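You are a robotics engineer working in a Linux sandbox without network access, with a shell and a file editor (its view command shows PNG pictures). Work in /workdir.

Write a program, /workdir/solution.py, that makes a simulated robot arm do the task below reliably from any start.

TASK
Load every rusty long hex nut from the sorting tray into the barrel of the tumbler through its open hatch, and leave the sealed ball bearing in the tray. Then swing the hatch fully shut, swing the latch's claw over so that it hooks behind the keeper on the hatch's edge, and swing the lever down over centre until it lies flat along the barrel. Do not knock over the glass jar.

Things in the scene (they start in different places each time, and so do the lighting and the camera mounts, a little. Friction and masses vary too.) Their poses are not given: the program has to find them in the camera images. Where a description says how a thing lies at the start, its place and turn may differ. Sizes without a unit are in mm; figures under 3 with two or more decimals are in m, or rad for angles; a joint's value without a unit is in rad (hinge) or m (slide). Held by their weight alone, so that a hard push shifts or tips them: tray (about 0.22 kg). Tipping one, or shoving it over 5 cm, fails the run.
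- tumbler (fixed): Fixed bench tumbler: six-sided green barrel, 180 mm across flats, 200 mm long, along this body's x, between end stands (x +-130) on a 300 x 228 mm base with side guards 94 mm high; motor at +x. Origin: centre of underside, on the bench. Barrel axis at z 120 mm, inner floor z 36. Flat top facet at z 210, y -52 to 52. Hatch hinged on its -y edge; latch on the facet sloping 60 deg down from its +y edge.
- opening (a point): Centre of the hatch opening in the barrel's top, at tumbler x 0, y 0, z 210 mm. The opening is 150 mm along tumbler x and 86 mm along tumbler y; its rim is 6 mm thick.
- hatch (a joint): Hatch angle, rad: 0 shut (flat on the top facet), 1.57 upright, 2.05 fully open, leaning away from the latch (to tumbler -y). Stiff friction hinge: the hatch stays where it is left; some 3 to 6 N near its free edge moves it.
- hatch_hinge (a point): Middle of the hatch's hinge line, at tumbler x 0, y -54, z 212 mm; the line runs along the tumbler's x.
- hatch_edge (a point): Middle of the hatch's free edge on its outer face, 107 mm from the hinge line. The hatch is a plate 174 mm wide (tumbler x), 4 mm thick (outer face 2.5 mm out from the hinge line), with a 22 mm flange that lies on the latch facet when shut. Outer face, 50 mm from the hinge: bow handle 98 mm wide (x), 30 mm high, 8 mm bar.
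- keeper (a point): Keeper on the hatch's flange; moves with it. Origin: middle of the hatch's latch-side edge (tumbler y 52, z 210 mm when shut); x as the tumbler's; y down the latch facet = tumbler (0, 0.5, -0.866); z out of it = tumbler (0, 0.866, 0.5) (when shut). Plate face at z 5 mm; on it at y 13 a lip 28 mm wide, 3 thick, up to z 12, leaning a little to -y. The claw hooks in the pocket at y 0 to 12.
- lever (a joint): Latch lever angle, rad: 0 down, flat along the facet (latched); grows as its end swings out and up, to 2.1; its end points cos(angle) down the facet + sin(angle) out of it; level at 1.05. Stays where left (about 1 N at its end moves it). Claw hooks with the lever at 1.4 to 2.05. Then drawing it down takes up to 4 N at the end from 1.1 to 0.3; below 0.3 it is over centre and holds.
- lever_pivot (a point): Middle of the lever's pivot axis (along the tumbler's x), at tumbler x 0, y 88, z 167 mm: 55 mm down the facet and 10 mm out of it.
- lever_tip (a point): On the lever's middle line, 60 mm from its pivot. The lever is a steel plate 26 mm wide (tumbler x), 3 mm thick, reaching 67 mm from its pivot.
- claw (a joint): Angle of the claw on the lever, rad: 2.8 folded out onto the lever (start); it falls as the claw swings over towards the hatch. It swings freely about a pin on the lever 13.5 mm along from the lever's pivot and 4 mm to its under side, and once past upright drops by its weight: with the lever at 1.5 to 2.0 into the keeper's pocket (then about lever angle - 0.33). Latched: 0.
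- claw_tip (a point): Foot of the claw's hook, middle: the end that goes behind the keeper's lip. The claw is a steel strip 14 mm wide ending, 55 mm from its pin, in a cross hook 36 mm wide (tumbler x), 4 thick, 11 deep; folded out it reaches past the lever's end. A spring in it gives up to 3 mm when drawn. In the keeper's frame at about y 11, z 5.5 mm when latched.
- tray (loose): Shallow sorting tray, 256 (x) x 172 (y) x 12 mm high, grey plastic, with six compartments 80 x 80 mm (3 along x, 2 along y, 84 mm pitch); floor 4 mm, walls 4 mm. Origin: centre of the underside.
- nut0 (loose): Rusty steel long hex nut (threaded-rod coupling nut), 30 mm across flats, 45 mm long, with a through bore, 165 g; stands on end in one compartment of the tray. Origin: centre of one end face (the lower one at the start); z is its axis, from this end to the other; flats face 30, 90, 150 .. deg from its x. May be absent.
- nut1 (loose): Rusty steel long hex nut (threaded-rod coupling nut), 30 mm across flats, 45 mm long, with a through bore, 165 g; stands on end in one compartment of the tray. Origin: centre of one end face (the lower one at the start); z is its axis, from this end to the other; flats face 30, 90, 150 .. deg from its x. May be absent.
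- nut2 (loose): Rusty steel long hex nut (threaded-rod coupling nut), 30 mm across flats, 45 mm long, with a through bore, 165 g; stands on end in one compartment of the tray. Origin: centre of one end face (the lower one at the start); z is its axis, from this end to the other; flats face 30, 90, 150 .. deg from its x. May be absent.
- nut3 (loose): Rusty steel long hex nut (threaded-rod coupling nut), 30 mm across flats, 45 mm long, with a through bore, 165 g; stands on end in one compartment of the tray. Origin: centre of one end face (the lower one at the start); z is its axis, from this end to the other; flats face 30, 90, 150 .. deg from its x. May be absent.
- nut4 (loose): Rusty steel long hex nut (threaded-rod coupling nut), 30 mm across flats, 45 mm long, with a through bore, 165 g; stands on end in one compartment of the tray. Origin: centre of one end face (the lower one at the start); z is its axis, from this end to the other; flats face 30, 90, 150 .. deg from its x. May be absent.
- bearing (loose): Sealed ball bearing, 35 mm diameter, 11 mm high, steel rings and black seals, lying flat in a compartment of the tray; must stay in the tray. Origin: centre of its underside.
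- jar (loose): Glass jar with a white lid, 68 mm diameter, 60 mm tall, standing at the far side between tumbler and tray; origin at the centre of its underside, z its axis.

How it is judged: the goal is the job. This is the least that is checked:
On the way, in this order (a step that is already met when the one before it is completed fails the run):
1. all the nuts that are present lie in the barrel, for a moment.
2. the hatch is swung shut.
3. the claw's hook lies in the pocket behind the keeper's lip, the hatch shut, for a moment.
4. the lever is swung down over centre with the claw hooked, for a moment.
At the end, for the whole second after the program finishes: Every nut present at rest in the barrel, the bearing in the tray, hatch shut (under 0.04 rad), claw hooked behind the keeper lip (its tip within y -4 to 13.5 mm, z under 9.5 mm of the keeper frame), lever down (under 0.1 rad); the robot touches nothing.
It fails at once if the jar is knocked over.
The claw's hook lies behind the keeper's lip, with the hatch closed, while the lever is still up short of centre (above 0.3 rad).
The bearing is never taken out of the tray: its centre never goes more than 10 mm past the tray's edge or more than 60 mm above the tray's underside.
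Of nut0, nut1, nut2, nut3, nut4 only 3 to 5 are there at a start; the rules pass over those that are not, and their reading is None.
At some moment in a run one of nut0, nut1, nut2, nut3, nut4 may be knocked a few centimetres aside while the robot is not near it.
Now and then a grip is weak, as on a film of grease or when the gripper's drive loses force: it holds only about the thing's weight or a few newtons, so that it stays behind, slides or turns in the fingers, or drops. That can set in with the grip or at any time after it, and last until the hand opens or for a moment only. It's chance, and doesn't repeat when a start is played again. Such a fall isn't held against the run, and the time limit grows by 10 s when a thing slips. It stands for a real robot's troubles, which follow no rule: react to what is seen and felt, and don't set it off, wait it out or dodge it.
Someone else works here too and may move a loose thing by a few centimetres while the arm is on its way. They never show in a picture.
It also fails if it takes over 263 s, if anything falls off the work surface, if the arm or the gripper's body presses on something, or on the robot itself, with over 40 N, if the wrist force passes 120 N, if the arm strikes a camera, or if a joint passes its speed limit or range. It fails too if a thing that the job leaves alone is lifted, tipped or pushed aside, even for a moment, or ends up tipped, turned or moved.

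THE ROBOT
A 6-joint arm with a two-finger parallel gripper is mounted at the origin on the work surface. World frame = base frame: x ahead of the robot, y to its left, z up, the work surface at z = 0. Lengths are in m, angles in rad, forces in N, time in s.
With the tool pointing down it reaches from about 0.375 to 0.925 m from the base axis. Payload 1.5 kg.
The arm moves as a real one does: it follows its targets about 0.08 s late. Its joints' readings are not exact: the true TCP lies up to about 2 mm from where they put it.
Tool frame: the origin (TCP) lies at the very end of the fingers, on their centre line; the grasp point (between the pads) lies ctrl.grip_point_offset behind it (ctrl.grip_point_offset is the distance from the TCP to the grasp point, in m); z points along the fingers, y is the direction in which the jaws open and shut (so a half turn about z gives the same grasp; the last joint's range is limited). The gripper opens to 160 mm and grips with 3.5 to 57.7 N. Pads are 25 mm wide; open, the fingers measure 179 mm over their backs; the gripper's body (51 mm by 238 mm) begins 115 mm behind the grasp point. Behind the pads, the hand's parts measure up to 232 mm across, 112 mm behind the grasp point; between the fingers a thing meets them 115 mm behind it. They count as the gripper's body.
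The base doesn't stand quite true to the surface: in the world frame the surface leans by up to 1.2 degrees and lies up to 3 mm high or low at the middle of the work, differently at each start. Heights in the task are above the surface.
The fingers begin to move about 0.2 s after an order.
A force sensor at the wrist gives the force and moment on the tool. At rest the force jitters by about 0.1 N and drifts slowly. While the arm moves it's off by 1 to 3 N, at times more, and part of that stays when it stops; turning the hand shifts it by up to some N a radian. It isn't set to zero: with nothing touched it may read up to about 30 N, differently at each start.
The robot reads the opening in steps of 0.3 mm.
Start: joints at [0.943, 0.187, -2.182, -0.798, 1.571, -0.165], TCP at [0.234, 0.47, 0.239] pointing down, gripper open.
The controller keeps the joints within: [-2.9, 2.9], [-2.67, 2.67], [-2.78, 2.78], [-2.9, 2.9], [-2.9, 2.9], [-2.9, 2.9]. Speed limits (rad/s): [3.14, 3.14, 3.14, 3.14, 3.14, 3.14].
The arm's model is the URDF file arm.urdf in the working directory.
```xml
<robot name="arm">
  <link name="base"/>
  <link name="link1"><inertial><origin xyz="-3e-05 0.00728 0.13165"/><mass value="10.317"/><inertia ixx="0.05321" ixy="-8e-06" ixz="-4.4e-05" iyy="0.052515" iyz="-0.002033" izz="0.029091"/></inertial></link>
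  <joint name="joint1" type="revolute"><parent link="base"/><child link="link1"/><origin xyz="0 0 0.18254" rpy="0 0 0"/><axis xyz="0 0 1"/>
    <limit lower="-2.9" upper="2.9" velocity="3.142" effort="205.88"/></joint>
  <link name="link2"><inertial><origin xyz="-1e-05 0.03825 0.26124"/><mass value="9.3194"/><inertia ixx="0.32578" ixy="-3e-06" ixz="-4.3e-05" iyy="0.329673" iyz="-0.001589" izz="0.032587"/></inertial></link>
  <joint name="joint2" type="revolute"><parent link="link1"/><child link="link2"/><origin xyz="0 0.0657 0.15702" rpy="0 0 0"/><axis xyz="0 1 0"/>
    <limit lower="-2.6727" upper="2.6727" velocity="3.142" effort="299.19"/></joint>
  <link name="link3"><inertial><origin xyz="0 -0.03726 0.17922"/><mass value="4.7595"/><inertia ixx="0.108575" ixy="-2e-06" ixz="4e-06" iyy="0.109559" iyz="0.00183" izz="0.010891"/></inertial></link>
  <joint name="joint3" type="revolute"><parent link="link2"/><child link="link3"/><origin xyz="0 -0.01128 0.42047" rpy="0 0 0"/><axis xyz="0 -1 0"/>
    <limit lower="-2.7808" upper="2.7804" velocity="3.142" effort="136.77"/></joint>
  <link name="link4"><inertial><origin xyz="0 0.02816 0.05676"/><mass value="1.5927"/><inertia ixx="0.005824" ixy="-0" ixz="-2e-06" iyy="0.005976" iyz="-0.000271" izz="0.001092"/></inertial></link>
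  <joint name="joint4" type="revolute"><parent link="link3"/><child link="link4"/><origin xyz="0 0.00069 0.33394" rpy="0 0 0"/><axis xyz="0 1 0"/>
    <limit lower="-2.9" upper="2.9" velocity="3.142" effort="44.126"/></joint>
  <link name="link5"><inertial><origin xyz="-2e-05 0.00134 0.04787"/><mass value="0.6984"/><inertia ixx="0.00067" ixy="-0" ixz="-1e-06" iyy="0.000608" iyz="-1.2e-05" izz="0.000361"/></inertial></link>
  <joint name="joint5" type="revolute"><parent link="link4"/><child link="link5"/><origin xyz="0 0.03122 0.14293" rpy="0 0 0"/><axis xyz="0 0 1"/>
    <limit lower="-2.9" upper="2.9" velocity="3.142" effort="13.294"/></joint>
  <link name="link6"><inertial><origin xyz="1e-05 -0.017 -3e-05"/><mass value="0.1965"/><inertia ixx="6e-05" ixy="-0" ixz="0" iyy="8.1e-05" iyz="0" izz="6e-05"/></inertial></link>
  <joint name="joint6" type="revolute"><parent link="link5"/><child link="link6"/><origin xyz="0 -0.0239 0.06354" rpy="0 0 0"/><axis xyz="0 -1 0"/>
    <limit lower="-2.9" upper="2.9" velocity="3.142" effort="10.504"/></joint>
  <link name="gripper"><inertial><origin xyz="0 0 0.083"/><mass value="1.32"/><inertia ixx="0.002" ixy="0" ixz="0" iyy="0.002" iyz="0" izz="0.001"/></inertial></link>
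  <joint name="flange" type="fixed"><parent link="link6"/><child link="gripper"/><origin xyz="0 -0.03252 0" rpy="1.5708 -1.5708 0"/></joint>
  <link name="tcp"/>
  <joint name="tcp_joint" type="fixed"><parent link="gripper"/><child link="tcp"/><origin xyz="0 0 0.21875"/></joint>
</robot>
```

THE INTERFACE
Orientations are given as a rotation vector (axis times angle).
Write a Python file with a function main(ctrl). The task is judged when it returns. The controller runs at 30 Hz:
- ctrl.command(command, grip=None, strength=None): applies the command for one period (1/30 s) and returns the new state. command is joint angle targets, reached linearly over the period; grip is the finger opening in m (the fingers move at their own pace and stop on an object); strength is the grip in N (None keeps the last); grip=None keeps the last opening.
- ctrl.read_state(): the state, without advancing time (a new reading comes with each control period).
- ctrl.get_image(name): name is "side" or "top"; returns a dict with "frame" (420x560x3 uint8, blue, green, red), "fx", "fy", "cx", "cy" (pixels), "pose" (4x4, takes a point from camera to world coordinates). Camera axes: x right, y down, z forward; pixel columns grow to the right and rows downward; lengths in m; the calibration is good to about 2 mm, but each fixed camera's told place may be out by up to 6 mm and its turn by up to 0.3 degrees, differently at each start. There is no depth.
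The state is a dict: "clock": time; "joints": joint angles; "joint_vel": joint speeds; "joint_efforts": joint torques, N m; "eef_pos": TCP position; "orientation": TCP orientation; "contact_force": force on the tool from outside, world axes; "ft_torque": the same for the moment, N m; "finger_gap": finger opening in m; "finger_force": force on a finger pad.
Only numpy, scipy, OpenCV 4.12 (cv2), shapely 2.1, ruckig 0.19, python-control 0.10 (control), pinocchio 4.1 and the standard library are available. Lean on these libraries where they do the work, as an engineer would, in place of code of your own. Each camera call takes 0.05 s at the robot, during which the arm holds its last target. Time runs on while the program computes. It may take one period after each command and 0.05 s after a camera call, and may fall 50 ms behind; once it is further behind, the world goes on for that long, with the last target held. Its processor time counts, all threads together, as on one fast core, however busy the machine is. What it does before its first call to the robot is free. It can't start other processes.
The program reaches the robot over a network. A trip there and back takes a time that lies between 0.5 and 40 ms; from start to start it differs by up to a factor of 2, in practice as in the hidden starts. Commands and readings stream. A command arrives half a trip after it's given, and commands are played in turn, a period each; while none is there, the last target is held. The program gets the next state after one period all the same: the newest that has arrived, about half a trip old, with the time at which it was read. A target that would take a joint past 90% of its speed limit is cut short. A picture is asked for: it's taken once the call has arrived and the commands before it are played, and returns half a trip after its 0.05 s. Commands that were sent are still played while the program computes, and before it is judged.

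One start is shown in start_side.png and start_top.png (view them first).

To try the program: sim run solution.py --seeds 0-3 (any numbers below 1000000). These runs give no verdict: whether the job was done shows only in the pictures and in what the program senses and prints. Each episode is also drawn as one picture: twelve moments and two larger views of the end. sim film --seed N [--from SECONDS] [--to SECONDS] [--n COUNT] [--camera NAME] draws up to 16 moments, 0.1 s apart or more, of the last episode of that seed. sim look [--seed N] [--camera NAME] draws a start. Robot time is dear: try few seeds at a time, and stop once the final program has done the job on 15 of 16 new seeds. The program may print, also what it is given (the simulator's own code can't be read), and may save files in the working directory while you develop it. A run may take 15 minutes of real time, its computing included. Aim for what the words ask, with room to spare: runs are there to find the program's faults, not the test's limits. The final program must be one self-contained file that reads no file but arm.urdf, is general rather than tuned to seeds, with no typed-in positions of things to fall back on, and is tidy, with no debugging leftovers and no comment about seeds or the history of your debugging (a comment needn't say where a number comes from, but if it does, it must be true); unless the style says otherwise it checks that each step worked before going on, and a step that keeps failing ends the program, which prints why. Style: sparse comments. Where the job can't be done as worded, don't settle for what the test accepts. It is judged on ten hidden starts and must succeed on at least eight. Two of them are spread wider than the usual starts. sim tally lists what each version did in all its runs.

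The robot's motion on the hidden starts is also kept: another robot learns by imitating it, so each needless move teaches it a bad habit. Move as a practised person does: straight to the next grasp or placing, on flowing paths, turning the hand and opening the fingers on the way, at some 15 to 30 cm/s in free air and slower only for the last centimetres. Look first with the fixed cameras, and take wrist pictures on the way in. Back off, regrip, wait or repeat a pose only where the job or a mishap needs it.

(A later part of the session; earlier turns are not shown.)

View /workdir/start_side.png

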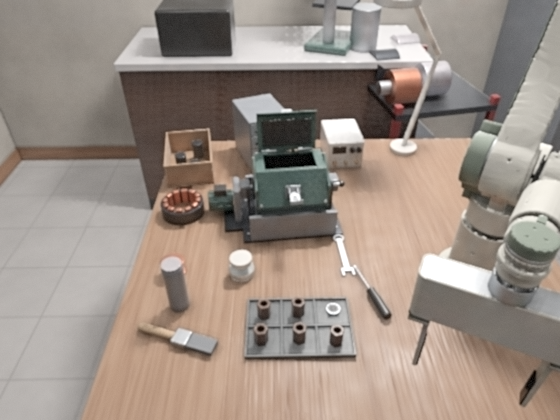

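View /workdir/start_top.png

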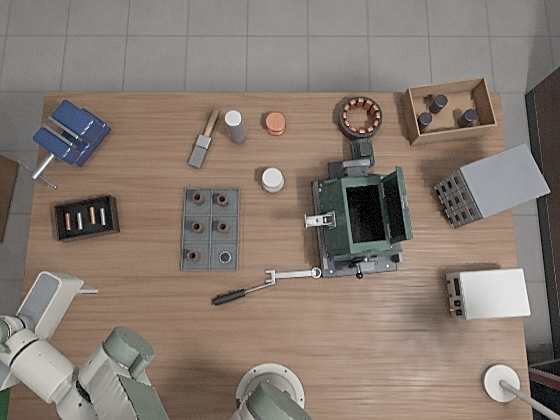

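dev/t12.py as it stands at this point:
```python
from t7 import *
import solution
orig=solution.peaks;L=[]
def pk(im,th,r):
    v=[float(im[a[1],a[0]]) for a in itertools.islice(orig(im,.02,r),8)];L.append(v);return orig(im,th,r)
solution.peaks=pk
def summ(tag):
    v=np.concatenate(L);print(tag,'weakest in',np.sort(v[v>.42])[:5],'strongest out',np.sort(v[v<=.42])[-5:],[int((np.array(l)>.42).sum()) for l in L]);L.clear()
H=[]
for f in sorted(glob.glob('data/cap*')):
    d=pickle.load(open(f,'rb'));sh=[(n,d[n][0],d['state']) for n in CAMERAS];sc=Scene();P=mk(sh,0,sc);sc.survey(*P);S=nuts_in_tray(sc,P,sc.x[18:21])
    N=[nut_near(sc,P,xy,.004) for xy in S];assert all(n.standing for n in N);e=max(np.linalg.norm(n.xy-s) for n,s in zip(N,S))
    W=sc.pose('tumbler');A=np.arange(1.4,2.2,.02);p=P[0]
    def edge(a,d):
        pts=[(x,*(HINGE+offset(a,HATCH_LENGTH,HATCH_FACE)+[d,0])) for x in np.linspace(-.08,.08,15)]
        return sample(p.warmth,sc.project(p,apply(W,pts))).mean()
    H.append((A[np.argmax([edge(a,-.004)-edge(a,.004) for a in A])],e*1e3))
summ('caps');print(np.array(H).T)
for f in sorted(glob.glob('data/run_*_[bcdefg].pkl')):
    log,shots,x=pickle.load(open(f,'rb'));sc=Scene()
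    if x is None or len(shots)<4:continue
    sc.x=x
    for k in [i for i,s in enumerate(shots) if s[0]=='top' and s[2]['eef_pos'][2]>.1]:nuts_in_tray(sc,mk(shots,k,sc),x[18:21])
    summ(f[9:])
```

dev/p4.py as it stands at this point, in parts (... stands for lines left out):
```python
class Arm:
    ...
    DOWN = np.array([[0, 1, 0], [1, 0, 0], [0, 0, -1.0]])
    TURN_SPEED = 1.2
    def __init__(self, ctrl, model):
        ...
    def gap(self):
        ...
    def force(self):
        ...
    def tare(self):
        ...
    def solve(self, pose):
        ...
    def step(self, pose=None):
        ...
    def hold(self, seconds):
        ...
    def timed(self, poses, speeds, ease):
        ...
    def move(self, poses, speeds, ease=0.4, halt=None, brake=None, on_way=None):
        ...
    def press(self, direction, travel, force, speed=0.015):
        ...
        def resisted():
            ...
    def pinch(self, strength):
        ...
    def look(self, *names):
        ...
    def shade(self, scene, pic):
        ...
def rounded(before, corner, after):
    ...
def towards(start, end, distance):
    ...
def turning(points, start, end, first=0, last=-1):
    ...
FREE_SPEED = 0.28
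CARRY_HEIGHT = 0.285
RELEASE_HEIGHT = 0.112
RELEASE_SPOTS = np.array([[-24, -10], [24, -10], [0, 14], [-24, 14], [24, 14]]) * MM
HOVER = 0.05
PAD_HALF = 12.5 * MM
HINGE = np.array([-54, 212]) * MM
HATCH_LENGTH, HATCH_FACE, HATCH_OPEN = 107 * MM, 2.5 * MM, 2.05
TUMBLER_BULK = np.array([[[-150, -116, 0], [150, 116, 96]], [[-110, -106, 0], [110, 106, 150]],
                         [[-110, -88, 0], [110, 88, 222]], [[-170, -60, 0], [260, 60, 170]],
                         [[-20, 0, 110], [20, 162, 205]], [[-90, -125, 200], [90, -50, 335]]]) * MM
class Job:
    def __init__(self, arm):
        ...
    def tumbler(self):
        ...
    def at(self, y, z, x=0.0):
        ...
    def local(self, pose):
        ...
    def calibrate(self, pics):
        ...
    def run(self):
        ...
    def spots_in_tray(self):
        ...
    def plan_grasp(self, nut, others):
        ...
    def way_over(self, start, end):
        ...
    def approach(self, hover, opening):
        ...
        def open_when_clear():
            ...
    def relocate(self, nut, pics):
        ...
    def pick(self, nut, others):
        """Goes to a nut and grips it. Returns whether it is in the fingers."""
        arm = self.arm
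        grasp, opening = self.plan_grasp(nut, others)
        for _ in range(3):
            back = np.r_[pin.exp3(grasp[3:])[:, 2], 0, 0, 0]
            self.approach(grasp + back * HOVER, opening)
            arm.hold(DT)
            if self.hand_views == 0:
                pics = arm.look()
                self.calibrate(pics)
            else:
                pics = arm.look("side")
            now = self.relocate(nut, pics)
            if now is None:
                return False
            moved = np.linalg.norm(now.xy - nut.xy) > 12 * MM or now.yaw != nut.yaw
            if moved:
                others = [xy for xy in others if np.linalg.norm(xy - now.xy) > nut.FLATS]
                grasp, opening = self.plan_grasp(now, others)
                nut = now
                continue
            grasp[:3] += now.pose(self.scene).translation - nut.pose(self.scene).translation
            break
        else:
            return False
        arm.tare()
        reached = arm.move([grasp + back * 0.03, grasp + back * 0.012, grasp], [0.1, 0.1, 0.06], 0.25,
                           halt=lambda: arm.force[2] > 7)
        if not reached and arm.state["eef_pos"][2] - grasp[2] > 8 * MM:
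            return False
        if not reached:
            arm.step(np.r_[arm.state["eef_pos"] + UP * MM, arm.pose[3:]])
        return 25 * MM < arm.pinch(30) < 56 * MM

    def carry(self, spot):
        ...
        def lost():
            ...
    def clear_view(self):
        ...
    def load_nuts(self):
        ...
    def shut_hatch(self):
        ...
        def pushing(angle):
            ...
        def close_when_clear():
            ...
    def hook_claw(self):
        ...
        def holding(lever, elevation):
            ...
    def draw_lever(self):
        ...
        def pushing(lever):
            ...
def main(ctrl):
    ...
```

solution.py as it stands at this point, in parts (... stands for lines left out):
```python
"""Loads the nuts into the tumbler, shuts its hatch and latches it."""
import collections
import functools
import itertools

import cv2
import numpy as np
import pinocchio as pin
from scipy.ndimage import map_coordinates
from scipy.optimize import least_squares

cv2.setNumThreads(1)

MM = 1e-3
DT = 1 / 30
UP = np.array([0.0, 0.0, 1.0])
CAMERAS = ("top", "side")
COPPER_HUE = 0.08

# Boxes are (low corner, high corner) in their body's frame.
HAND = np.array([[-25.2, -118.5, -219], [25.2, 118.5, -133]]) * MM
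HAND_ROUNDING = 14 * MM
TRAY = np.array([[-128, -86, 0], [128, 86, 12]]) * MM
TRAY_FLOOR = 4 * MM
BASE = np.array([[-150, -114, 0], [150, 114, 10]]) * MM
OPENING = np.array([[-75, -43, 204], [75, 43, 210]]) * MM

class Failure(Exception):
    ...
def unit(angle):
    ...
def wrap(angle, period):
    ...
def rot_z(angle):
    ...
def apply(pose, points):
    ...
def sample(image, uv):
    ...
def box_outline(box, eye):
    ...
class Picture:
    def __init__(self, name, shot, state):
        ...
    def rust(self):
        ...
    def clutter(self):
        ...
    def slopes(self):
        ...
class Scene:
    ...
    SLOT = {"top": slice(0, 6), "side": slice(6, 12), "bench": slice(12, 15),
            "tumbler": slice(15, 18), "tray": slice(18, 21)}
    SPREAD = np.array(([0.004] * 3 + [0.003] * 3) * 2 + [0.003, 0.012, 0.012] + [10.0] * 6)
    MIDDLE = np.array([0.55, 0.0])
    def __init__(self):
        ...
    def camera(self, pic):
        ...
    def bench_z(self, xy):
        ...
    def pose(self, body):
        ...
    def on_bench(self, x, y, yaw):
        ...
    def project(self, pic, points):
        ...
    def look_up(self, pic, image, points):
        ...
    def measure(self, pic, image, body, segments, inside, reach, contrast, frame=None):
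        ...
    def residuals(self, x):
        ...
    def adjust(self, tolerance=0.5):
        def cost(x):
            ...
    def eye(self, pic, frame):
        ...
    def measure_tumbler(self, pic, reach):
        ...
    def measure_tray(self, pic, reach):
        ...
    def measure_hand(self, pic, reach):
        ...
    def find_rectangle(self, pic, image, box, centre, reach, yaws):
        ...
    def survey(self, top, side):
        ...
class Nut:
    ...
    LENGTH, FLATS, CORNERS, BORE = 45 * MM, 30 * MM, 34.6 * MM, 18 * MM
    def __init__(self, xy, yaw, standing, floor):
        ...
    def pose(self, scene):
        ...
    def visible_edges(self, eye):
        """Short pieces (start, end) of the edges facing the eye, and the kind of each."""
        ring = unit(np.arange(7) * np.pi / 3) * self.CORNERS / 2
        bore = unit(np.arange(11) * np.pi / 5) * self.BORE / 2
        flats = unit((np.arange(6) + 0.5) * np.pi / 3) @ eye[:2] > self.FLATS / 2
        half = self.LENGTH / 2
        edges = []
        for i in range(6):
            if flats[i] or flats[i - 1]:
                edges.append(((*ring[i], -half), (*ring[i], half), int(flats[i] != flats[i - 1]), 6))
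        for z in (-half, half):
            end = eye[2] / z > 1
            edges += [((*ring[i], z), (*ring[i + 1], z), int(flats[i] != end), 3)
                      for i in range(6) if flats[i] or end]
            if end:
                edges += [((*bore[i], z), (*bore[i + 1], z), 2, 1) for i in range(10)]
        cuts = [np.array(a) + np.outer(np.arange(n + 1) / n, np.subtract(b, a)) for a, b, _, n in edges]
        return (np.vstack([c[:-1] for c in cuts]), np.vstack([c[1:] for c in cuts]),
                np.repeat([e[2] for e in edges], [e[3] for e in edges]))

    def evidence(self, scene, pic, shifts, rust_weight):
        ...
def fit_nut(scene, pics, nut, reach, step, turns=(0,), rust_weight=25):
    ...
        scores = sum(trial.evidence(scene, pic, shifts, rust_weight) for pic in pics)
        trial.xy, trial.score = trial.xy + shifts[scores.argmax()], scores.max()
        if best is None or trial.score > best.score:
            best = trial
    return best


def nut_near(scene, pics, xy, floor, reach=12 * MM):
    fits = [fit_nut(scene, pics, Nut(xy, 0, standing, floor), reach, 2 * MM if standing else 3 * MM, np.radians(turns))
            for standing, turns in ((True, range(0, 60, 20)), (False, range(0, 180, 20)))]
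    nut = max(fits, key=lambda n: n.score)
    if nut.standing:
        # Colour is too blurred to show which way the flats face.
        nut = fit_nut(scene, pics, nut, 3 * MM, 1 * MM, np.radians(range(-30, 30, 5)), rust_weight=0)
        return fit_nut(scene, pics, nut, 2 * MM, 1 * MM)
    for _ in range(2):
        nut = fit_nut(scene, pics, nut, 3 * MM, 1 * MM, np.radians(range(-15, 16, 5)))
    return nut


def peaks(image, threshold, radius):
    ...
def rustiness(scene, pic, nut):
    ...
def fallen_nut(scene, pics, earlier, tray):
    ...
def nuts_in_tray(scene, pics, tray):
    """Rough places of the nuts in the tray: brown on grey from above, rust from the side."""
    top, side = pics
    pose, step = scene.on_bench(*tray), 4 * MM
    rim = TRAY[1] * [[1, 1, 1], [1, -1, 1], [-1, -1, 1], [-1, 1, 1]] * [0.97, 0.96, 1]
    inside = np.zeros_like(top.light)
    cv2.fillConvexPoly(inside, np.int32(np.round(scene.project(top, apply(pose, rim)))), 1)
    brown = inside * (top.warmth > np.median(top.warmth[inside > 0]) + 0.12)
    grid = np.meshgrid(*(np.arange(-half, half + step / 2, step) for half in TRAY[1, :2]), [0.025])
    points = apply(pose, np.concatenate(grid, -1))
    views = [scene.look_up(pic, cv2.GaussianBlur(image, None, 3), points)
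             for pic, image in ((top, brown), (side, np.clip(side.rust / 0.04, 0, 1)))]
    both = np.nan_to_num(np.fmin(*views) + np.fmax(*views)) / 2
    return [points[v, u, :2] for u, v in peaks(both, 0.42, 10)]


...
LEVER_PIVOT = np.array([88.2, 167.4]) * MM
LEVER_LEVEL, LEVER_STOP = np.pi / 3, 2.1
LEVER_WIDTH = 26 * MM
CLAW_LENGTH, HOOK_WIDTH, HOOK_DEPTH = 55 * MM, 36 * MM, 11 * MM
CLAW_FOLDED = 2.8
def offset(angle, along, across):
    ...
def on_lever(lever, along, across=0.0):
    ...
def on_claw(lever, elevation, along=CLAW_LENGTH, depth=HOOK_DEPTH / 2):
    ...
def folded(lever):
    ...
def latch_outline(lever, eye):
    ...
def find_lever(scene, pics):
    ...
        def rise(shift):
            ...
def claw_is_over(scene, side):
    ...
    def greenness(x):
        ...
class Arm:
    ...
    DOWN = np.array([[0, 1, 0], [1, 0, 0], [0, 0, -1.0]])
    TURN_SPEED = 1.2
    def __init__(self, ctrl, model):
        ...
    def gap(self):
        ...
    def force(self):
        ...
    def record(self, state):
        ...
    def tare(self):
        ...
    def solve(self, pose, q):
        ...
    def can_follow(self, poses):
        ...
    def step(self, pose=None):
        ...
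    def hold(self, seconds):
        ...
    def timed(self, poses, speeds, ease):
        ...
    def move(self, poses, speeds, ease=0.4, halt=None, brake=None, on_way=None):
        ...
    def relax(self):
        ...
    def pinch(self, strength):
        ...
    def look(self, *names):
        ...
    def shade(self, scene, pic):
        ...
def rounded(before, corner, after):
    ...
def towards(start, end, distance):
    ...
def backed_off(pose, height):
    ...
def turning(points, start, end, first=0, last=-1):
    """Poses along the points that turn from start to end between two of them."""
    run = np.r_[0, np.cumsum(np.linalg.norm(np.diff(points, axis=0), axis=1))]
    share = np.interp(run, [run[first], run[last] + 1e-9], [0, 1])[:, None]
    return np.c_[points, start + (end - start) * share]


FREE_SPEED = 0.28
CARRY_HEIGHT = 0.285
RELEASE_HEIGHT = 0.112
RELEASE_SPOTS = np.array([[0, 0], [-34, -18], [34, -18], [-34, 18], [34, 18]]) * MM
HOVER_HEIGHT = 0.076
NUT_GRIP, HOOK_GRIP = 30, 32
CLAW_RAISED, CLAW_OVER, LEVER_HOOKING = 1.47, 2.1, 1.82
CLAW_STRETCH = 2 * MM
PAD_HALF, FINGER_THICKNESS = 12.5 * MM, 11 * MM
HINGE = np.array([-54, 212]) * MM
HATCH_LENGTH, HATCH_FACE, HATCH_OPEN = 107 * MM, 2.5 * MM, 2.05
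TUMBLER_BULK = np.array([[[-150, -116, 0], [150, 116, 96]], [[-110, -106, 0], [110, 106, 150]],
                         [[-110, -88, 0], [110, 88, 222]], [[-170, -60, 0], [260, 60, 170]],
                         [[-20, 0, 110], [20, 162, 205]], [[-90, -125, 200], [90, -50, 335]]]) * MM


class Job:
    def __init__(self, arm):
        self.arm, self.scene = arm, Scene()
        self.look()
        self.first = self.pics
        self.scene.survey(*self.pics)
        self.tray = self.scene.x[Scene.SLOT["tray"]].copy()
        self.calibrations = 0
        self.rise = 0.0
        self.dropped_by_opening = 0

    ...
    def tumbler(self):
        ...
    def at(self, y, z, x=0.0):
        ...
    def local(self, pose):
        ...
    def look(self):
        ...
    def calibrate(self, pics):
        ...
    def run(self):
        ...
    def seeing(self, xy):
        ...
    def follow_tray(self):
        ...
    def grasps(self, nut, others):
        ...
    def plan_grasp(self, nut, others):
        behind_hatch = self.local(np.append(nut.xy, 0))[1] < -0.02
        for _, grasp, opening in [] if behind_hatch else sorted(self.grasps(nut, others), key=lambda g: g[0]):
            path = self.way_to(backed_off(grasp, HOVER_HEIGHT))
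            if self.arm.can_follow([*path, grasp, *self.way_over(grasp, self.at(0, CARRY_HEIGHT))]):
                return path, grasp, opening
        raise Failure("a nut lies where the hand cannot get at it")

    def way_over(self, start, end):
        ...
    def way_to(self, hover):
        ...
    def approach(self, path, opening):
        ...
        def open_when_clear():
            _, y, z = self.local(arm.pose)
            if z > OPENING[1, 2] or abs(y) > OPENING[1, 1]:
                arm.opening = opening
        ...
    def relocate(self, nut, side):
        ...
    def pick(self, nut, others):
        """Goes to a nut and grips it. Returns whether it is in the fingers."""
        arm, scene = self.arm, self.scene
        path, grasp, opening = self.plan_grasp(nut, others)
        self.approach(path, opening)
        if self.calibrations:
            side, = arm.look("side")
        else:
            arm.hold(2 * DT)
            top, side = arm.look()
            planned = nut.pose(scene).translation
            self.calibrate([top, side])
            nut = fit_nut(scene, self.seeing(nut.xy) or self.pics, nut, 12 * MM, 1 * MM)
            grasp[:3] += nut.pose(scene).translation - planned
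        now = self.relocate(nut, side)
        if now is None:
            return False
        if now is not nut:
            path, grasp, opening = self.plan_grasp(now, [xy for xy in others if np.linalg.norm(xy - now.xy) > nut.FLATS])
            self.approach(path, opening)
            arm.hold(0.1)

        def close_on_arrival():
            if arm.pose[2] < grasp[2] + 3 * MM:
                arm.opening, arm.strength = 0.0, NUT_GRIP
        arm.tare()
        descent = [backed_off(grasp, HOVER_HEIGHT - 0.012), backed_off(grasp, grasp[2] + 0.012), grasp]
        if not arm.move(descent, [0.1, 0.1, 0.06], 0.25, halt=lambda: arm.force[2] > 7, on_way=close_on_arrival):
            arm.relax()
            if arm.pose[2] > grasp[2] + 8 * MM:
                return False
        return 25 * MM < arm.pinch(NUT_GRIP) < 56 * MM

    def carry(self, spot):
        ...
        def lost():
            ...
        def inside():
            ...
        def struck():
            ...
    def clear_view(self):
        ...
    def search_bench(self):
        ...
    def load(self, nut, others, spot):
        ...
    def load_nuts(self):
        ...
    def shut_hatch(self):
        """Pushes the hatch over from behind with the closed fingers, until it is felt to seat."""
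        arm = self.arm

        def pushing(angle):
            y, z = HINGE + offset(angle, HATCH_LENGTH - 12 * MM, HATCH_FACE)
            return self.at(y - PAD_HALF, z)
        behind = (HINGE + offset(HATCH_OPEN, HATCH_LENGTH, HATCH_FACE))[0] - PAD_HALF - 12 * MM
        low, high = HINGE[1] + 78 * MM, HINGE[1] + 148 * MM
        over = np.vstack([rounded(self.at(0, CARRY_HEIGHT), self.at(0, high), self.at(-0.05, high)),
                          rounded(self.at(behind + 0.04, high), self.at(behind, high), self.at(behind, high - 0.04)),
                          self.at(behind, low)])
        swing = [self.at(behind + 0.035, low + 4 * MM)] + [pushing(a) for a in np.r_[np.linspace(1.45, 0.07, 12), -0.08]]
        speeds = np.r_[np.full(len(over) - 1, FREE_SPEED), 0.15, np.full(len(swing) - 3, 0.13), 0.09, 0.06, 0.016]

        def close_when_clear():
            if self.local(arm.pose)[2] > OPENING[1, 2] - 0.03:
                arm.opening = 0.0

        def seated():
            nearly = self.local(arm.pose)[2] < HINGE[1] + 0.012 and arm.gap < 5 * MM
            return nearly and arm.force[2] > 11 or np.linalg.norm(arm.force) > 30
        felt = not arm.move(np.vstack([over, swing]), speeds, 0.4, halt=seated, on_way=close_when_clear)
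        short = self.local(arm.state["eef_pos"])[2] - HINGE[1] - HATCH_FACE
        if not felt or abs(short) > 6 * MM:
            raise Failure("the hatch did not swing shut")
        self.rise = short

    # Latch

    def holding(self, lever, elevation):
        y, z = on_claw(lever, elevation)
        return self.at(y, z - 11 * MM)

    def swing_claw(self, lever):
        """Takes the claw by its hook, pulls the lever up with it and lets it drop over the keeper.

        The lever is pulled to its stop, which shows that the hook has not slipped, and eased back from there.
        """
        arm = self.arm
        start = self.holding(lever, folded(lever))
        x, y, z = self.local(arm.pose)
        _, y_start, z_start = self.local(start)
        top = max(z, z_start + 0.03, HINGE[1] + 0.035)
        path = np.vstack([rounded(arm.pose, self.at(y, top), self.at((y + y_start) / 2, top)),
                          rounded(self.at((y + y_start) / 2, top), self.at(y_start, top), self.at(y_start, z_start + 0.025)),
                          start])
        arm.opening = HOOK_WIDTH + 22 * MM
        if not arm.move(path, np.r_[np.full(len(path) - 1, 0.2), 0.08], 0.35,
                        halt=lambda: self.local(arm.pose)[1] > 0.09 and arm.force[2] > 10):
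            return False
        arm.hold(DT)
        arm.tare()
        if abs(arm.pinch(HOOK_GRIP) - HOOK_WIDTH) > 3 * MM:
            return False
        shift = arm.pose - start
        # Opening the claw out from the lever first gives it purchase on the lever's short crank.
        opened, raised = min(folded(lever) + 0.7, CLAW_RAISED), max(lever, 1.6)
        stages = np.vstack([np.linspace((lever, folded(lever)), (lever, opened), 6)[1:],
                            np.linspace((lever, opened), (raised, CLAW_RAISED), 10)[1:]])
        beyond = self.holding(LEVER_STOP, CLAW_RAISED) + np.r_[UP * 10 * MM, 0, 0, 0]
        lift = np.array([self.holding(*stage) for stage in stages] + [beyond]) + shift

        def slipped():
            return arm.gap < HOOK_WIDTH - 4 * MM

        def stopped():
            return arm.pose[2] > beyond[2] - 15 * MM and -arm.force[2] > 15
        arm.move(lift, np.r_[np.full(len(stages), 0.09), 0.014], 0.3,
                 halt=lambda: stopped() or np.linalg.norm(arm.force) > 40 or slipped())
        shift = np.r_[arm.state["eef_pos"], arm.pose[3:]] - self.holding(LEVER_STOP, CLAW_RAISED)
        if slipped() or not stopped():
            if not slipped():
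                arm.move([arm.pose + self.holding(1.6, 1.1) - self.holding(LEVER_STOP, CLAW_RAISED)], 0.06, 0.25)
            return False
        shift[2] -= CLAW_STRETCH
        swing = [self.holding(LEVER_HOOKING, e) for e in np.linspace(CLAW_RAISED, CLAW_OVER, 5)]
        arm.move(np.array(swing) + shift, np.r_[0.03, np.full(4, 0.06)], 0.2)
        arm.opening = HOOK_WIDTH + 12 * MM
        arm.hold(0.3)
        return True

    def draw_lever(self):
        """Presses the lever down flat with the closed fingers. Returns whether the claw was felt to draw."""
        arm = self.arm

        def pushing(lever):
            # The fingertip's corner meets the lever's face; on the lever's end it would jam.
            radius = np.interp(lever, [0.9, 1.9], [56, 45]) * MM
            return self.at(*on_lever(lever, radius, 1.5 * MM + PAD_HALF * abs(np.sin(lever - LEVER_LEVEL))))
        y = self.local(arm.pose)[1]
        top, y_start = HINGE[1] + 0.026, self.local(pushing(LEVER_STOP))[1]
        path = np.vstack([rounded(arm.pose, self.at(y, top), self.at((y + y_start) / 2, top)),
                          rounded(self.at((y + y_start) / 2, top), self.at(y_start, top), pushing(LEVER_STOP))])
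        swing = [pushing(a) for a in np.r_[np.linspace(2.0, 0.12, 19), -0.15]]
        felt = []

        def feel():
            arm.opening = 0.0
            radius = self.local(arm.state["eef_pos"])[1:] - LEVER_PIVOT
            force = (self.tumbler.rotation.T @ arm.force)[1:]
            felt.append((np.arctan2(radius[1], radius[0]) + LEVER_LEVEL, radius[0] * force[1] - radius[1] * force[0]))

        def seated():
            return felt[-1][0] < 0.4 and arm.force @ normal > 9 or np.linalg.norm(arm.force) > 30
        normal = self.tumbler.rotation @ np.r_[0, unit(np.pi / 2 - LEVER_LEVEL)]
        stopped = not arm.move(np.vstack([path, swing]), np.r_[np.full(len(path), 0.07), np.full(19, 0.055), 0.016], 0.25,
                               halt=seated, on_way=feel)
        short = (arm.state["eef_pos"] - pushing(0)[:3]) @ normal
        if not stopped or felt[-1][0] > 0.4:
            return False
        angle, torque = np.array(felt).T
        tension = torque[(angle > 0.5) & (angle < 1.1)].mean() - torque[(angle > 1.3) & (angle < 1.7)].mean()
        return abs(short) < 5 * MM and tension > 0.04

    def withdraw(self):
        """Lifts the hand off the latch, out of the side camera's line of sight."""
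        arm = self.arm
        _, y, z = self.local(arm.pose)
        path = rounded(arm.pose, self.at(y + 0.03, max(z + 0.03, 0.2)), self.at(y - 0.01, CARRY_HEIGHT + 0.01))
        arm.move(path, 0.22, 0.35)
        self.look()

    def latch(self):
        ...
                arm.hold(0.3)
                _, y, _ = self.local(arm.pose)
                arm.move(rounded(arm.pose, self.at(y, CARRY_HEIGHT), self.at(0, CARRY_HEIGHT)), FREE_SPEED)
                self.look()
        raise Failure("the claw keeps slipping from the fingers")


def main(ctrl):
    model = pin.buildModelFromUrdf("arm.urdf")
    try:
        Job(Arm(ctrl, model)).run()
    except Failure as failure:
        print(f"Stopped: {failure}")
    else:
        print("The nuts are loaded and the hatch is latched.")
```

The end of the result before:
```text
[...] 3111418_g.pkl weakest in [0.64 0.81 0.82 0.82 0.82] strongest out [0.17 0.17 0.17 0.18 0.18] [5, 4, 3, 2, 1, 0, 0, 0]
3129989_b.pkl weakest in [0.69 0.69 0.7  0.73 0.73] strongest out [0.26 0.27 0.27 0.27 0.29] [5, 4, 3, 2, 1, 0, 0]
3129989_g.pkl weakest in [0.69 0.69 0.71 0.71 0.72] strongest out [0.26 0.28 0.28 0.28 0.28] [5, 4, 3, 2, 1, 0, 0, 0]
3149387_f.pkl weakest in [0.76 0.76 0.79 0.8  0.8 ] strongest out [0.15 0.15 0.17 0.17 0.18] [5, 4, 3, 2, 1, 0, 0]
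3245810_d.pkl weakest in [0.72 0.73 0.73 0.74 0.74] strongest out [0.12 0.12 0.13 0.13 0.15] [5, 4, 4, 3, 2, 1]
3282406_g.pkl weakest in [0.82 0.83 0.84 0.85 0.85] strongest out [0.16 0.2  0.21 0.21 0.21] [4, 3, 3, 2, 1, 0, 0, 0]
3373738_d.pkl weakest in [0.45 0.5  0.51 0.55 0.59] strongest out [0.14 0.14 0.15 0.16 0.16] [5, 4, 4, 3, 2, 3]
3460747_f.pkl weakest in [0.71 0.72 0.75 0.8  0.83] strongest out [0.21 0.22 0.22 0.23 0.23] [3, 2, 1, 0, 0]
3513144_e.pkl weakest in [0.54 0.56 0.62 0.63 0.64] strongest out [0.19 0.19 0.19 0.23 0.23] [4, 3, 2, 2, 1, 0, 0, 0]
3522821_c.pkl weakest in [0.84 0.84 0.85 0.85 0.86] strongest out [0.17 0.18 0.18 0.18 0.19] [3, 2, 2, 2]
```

```bash
cd /workdir; python - <<'E'
exec(open('dev/ed.py').read())
rep("for half in TRAY[1, :2]), [0.025])","for half in TRAY[1, :2] - 10 * MM), [0.025])")
rep("floor, reach=12 * MM):","floor, reach=14 * MM):")
rep("[[0, 0], [-34, -18], [34, -18], [-34, 18], [34, 18]]","[[0, 0], [-34, 20], [34, 20], [-34, -14], [34, -14]]")
rep('"""Loads the nuts into the tumbler, shuts its hatch and latches it."""','''"""Loads the nuts into the tumbler, shuts its hatch and latches it.

Things are located by fitting their edges in both fixed cameras, which are corrected against
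views of the hand. Each step is checked by finger gap, wrist force or a new picture.
"""''')
rep("""COPPER_HUE = 0.08

# Boxes are (low corner, high corner) in their body's frame.
""","""COPPER_HUE = 0.08

# Boxes are (low corner, high corner) in their body's frame. HAND is the gripper's body as pictures show it.
""")
sub("FREE_SPEED = 0.28","class Job:",'''FREE_SPEED = 0.28
NUT_GRIP, HOOK_GRIP = 30, 32
PAD_HALF, FINGER_THICKNESS = 12.5 * MM, 11 * MM
HOVER_HEIGHT = 0.076

# In the tumbler's frame.
CARRY_HEIGHT, RELEASE_HEIGHT = 0.285, 0.112
RELEASE_SPOTS = np.array([[0, 0], [-34, 20], [34, 20], [-34, -14], [34, -14]]) * MM
HINGE = np.array([-54, 212]) * MM
HATCH_LENGTH, HATCH_FACE, HATCH_OPEN = 107 * MM, 2.5 * MM, 2.05
CLAW_RAISED, CLAW_OVER, LEVER_HOOKING = 1.47, 2.1, 1.82
CLAW_STRETCH = 2 * MM
TUMBLER_BULK = np.array([[[-150, -116, 0], [150, 116, 96]],  # base and guards
                         [[-110, -106, 0], [110, 106, 150]],  # barrel, at its widest
                         [[-110, -88, 0], [110, 88, 222]],  # barrel, upper part
                         [[-170, -60, 0], [260, 60, 170]],  # stands and motor
                         [[-20, 0, 110], [20, 162, 205]],  # latch
                         [[-90, -125, 200], [90, -50, 335]]]) * MM  # open hatch


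''')
rep("""            path, grasp, opening = self.plan_grasp(now, [xy for xy in others if np.linalg.norm(xy - now.xy) > nut.FLATS])
""","""            others = [xy for xy in others if np.linalg.norm(xy - now.xy) > nut.FLATS]
            path, grasp, opening = self.plan_grasp(now, others)
""")
rep("""        swing = [self.at(behind + 0.035, low + 4 * MM)] + [pushing(a) for a in np.r_[np.linspace(1.45, 0.07, 12), -0.08]]
""","""        swing = [self.at(behind + 0.035, low + 4 * MM), *map(pushing, np.linspace(1.45, 0.07, 12)), pushing(-0.08)]
""")
rep("""        x, y, z = self.local(arm.pose)
        _, y_start""","""        _, y, z = self.local(arm.pose)
        _, y_start""")
rep("""        path = np.vstack([rounded(arm.pose, self.at(y, top), self.at((y + y_start) / 2, top)),
                          rounded(self.at((y + y_start) / 2, top), self.at(y_start, top), self.at(y_start, z_start + 0.025)),
                          start])
""","""        path = np.vstack([self.hop(self.at(y_start, z_start + 0.025), top), start])
""")
rep("""        _, y, z = self.local(arm.pose)
        _, y_start, z_start = self.local(start)
        top = max(z, z_start""","""        _, y_start, z_start = self.local(start)
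        top = max(self.local(arm.pose)[2], z_start""")
sub("        y = self.local(arm.pose)[1]\n        top, y_start","        swing = [pushing(a) for a in np.r_[np.linspace(2.0","        path = self.hop(pushing(LEVER_STOP), HINGE[1] + 0.026)\n")
rep("    def holding(self, lever, elevation):\n",'''    def hop(self, end, height):
        start = self.arm.pose
        up, down = (self.at(self.local(pose)[1], height) for pose in (start, end))
        return np.vstack([rounded(start, up, (up + down) / 2), rounded((up + down) / 2, down, end)])

    def holding(self, lever, elevation):
''')
rep("""        stopped = not arm.move(np.vstack([path, swing]), np.r_[np.full(len(path), 0.07), np.full(19, 0.055), 0.016], 0.25,
                               halt=seated, on_way=feel)
""","""        speeds = np.r_[np.full(len(path), 0.08), np.full(len(swing) - 1, 0.055), 0.016]
        stopped = not arm.move(np.vstack([path, swing]), speeds, 0.25, halt=seated, on_way=feel)
""")
rep("""            arm.opening = 0.0
            radius = self.local""","""            radius = self.local""")
rep("        felt = []\n\n","        normal = self.tumbler.rotation @ np.r_[0, unit(np.pi / 2 - LEVER_LEVEL)]\n        felt = []\n\n")
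rep("> 30\n        normal = self.tumbler.rotation @ np.r_[0, unit(np.pi / 2 - LEVER_LEVEL)]\n","> 30\n        arm.opening = 0.0\n")
rep("        angle, torque = np.array(felt).T\n","        # A hooked claw makes the lever harder to press just before it goes over centre.\n        angle, torque = np.array(felt).T\n")
rep("""        for _, grasp, opening in [] if behind_hatch else sorted(self.grasps(nut, others), key=lambda g: g[0]):""","""        for _, grasp, opening in sorted(self.grasps(nut, others), key=lambda g: g[0]):""")
rep("""        behind_hatch = self.local(np.append(nut.xy, 0))[1] < -0.02
""","""        if self.local(np.append(nut.xy, 0))[1] < -0.02:
            raise Failure("a nut has fallen behind the tumbler")
""")
rep('''edges facing the eye, and the kind of each."""''','''edges facing the eye, and their kinds: 0 crease, 1 outline, 2 bore."""''')
rep("        self.rise = 0.0\n","        self.rise = 0.0  # how much higher the tumbler was felt than seen\n")
rep("""def main(ctrl):
    model = pin.buildModelFromUrdf("arm.urdf")""","""def main(ctrl):
    model = pin.buildModelFromUrdf("arm.urdf")""")
save()
E
awk 'length>120{print FILENAME": "FNR}' solution.py; python dev/t12.py | cut -c1-150 | head -5; time sim run solution.py --seeds 100-105
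```

```text
caps weakest in [0.52 0.53 0.63 0.63 0.63] strongest out [0.2  0.21 0.22 0.24 0.24] [4, 3, 4, 4, 3, 3, 5, 3, 4, 5, 3, 3, 5, 5, 4, 5, 3, 5, 4, 5, 3, 4,
[[ 1.8   1.82  1.74  1.96  1.96  1.8   2.02  1.78  1.92  2.    1.88  1.94  1.82  1.84  1.96  1.74  1.88  1.72  1.86  1.9   1.78  1.92  1.78  1.94]
 [ 2.24  3.    3.    3.16  5.    3.16  3.61  2.24  3.16  3.61  4.47  2.24  6.4   4.12  7.    3.16  3.61  2.24  3.61  2.24  1.41 10.77  4.12  3.61]]
2926043_e.pkl weakest in [0.76 0.77 0.83 0.84 0.86] strongest out [0.19 0.33 0.34 0.36 0.36] [3, 2, 1, 1, 0, 0, 0]
2939220_b.pkl weakest in [0.69 0.69 0.69 0.69 0.7 ] strongest out [0.16 0.17 0.23 0.23 0.24] [4, 3, 2, 1, 0]
seed 100: ran (41.28 s, 1.27 s of it while the program computed)
  peaks (forces smoothed over 0.04 s; joint_speed as a share of its limit): {'wrist_N': 31.34, 'joint_speed': 0.31}; upsets: ['nut3 knocked at 7.7 s']
  printed:
    A nut slipped from the fingers.
    The nuts are loaded and the hatch is latched.
seed 101: ran (58.08 s, 0.89 s of it while the program computed)
  peaks (forces smoothed over 0.04 s; joint_speed as a share of its limit): {'wrist_N': 32.59, 'joint_speed': 0.38}; upsets: ['nut1 knocked at 28.5 s']
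  printed:
    A nut slipped from the fingers.
    The nuts are loaded and the hatch is latched.
seed 102: ran (39.36 s, 0.72 s of it while the program computed)
  peaks (forces smoothed over 0.04 s; joint_speed as a share of its limit): {'wrist_N': 28.34, 'joint_speed': 0.34}; upsets: ['nut1 knocked at 12.6 s']
  printed:
    The nuts are loaded and the hatch is latched.
seed 103: ran (38.9 s, 0.97 s of it while the program computed)
  peaks (forces smoothed over 0.04 s; joint_speed as a share of its limit): {'wrist_N': 29.08, 'joint_speed': 0.33}; upsets: ['nut3 knocked at 21.9 s']
  printed:
    The nuts are loaded and the hatch is latched.
seed 104: ran (46.38 s, 0.65 s of it while the program computed)
  peaks (forces smoothed over 0.04 s; joint_speed as a share of its limit): {'wrist_N': 34.87, 'joint_speed': 0.36}; upsets: ['nut0 knocked at 27.2 s']
  printed:
    The nuts are loaded and the hatch is latched.
seed 105: ran (43.79 s, 0.75 s of it while the program computed)
  peaks (forces smoothed over 0.04 s; joint_speed as a share of its limit): {'wrist_N': 35.17, 'joint_speed': 0.41}; upsets: ['nut2 knocked at 27.3 s']
  printed:
    The nuts are loaded and the hatch is latched.
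seed 100 drawn, picture: /workdir/pics/film_52_100.png
seed 101 drawn, picture: /workdir/pics/film_52_101.png
seed 102 drawn, picture: /workdir/pics/film_52_102.png
seed 103 drawn, picture: /workdir/pics/film_52_103.png
seed 104 drawn, picture: /workdir/pics/film_52_104.png
seed 105 drawn, picture: /workdir/pics/film_52_105.png
6 run

real	3m1.950s
user	0m0.054s
sys	0m0.020s
```

View /workdir/pics/film_52_101.png

```bash
cd /workdir; cat > dev/ends.py <<'E'
import cv2,sys,numpy as np
T=[]
for f in sys.argv[1:]:
    im=cv2.imread(f)[675:]
    t=np.hstack([im[90:350,130:450],im[100:360,680:1010]]);t=cv2.resize(t,None,fx=1.45,fy=1.45,interpolation=cv2.INTER_CUBIC);cv2.putText(t,f.split('_')[-1][:-4],(5,25),0,.9,(0,255,255),2);T.append(t)
T+=[T[0]*0]*(len(T)%2)
cv2.imwrite('pics/ends.png',np.vstack([np.hstack(T[i:i+2]) for i in range(0,len(T),2)]))
E
python dev/ends.py pics/film_52_10*.png
```

View /workdir/pics/ends.png

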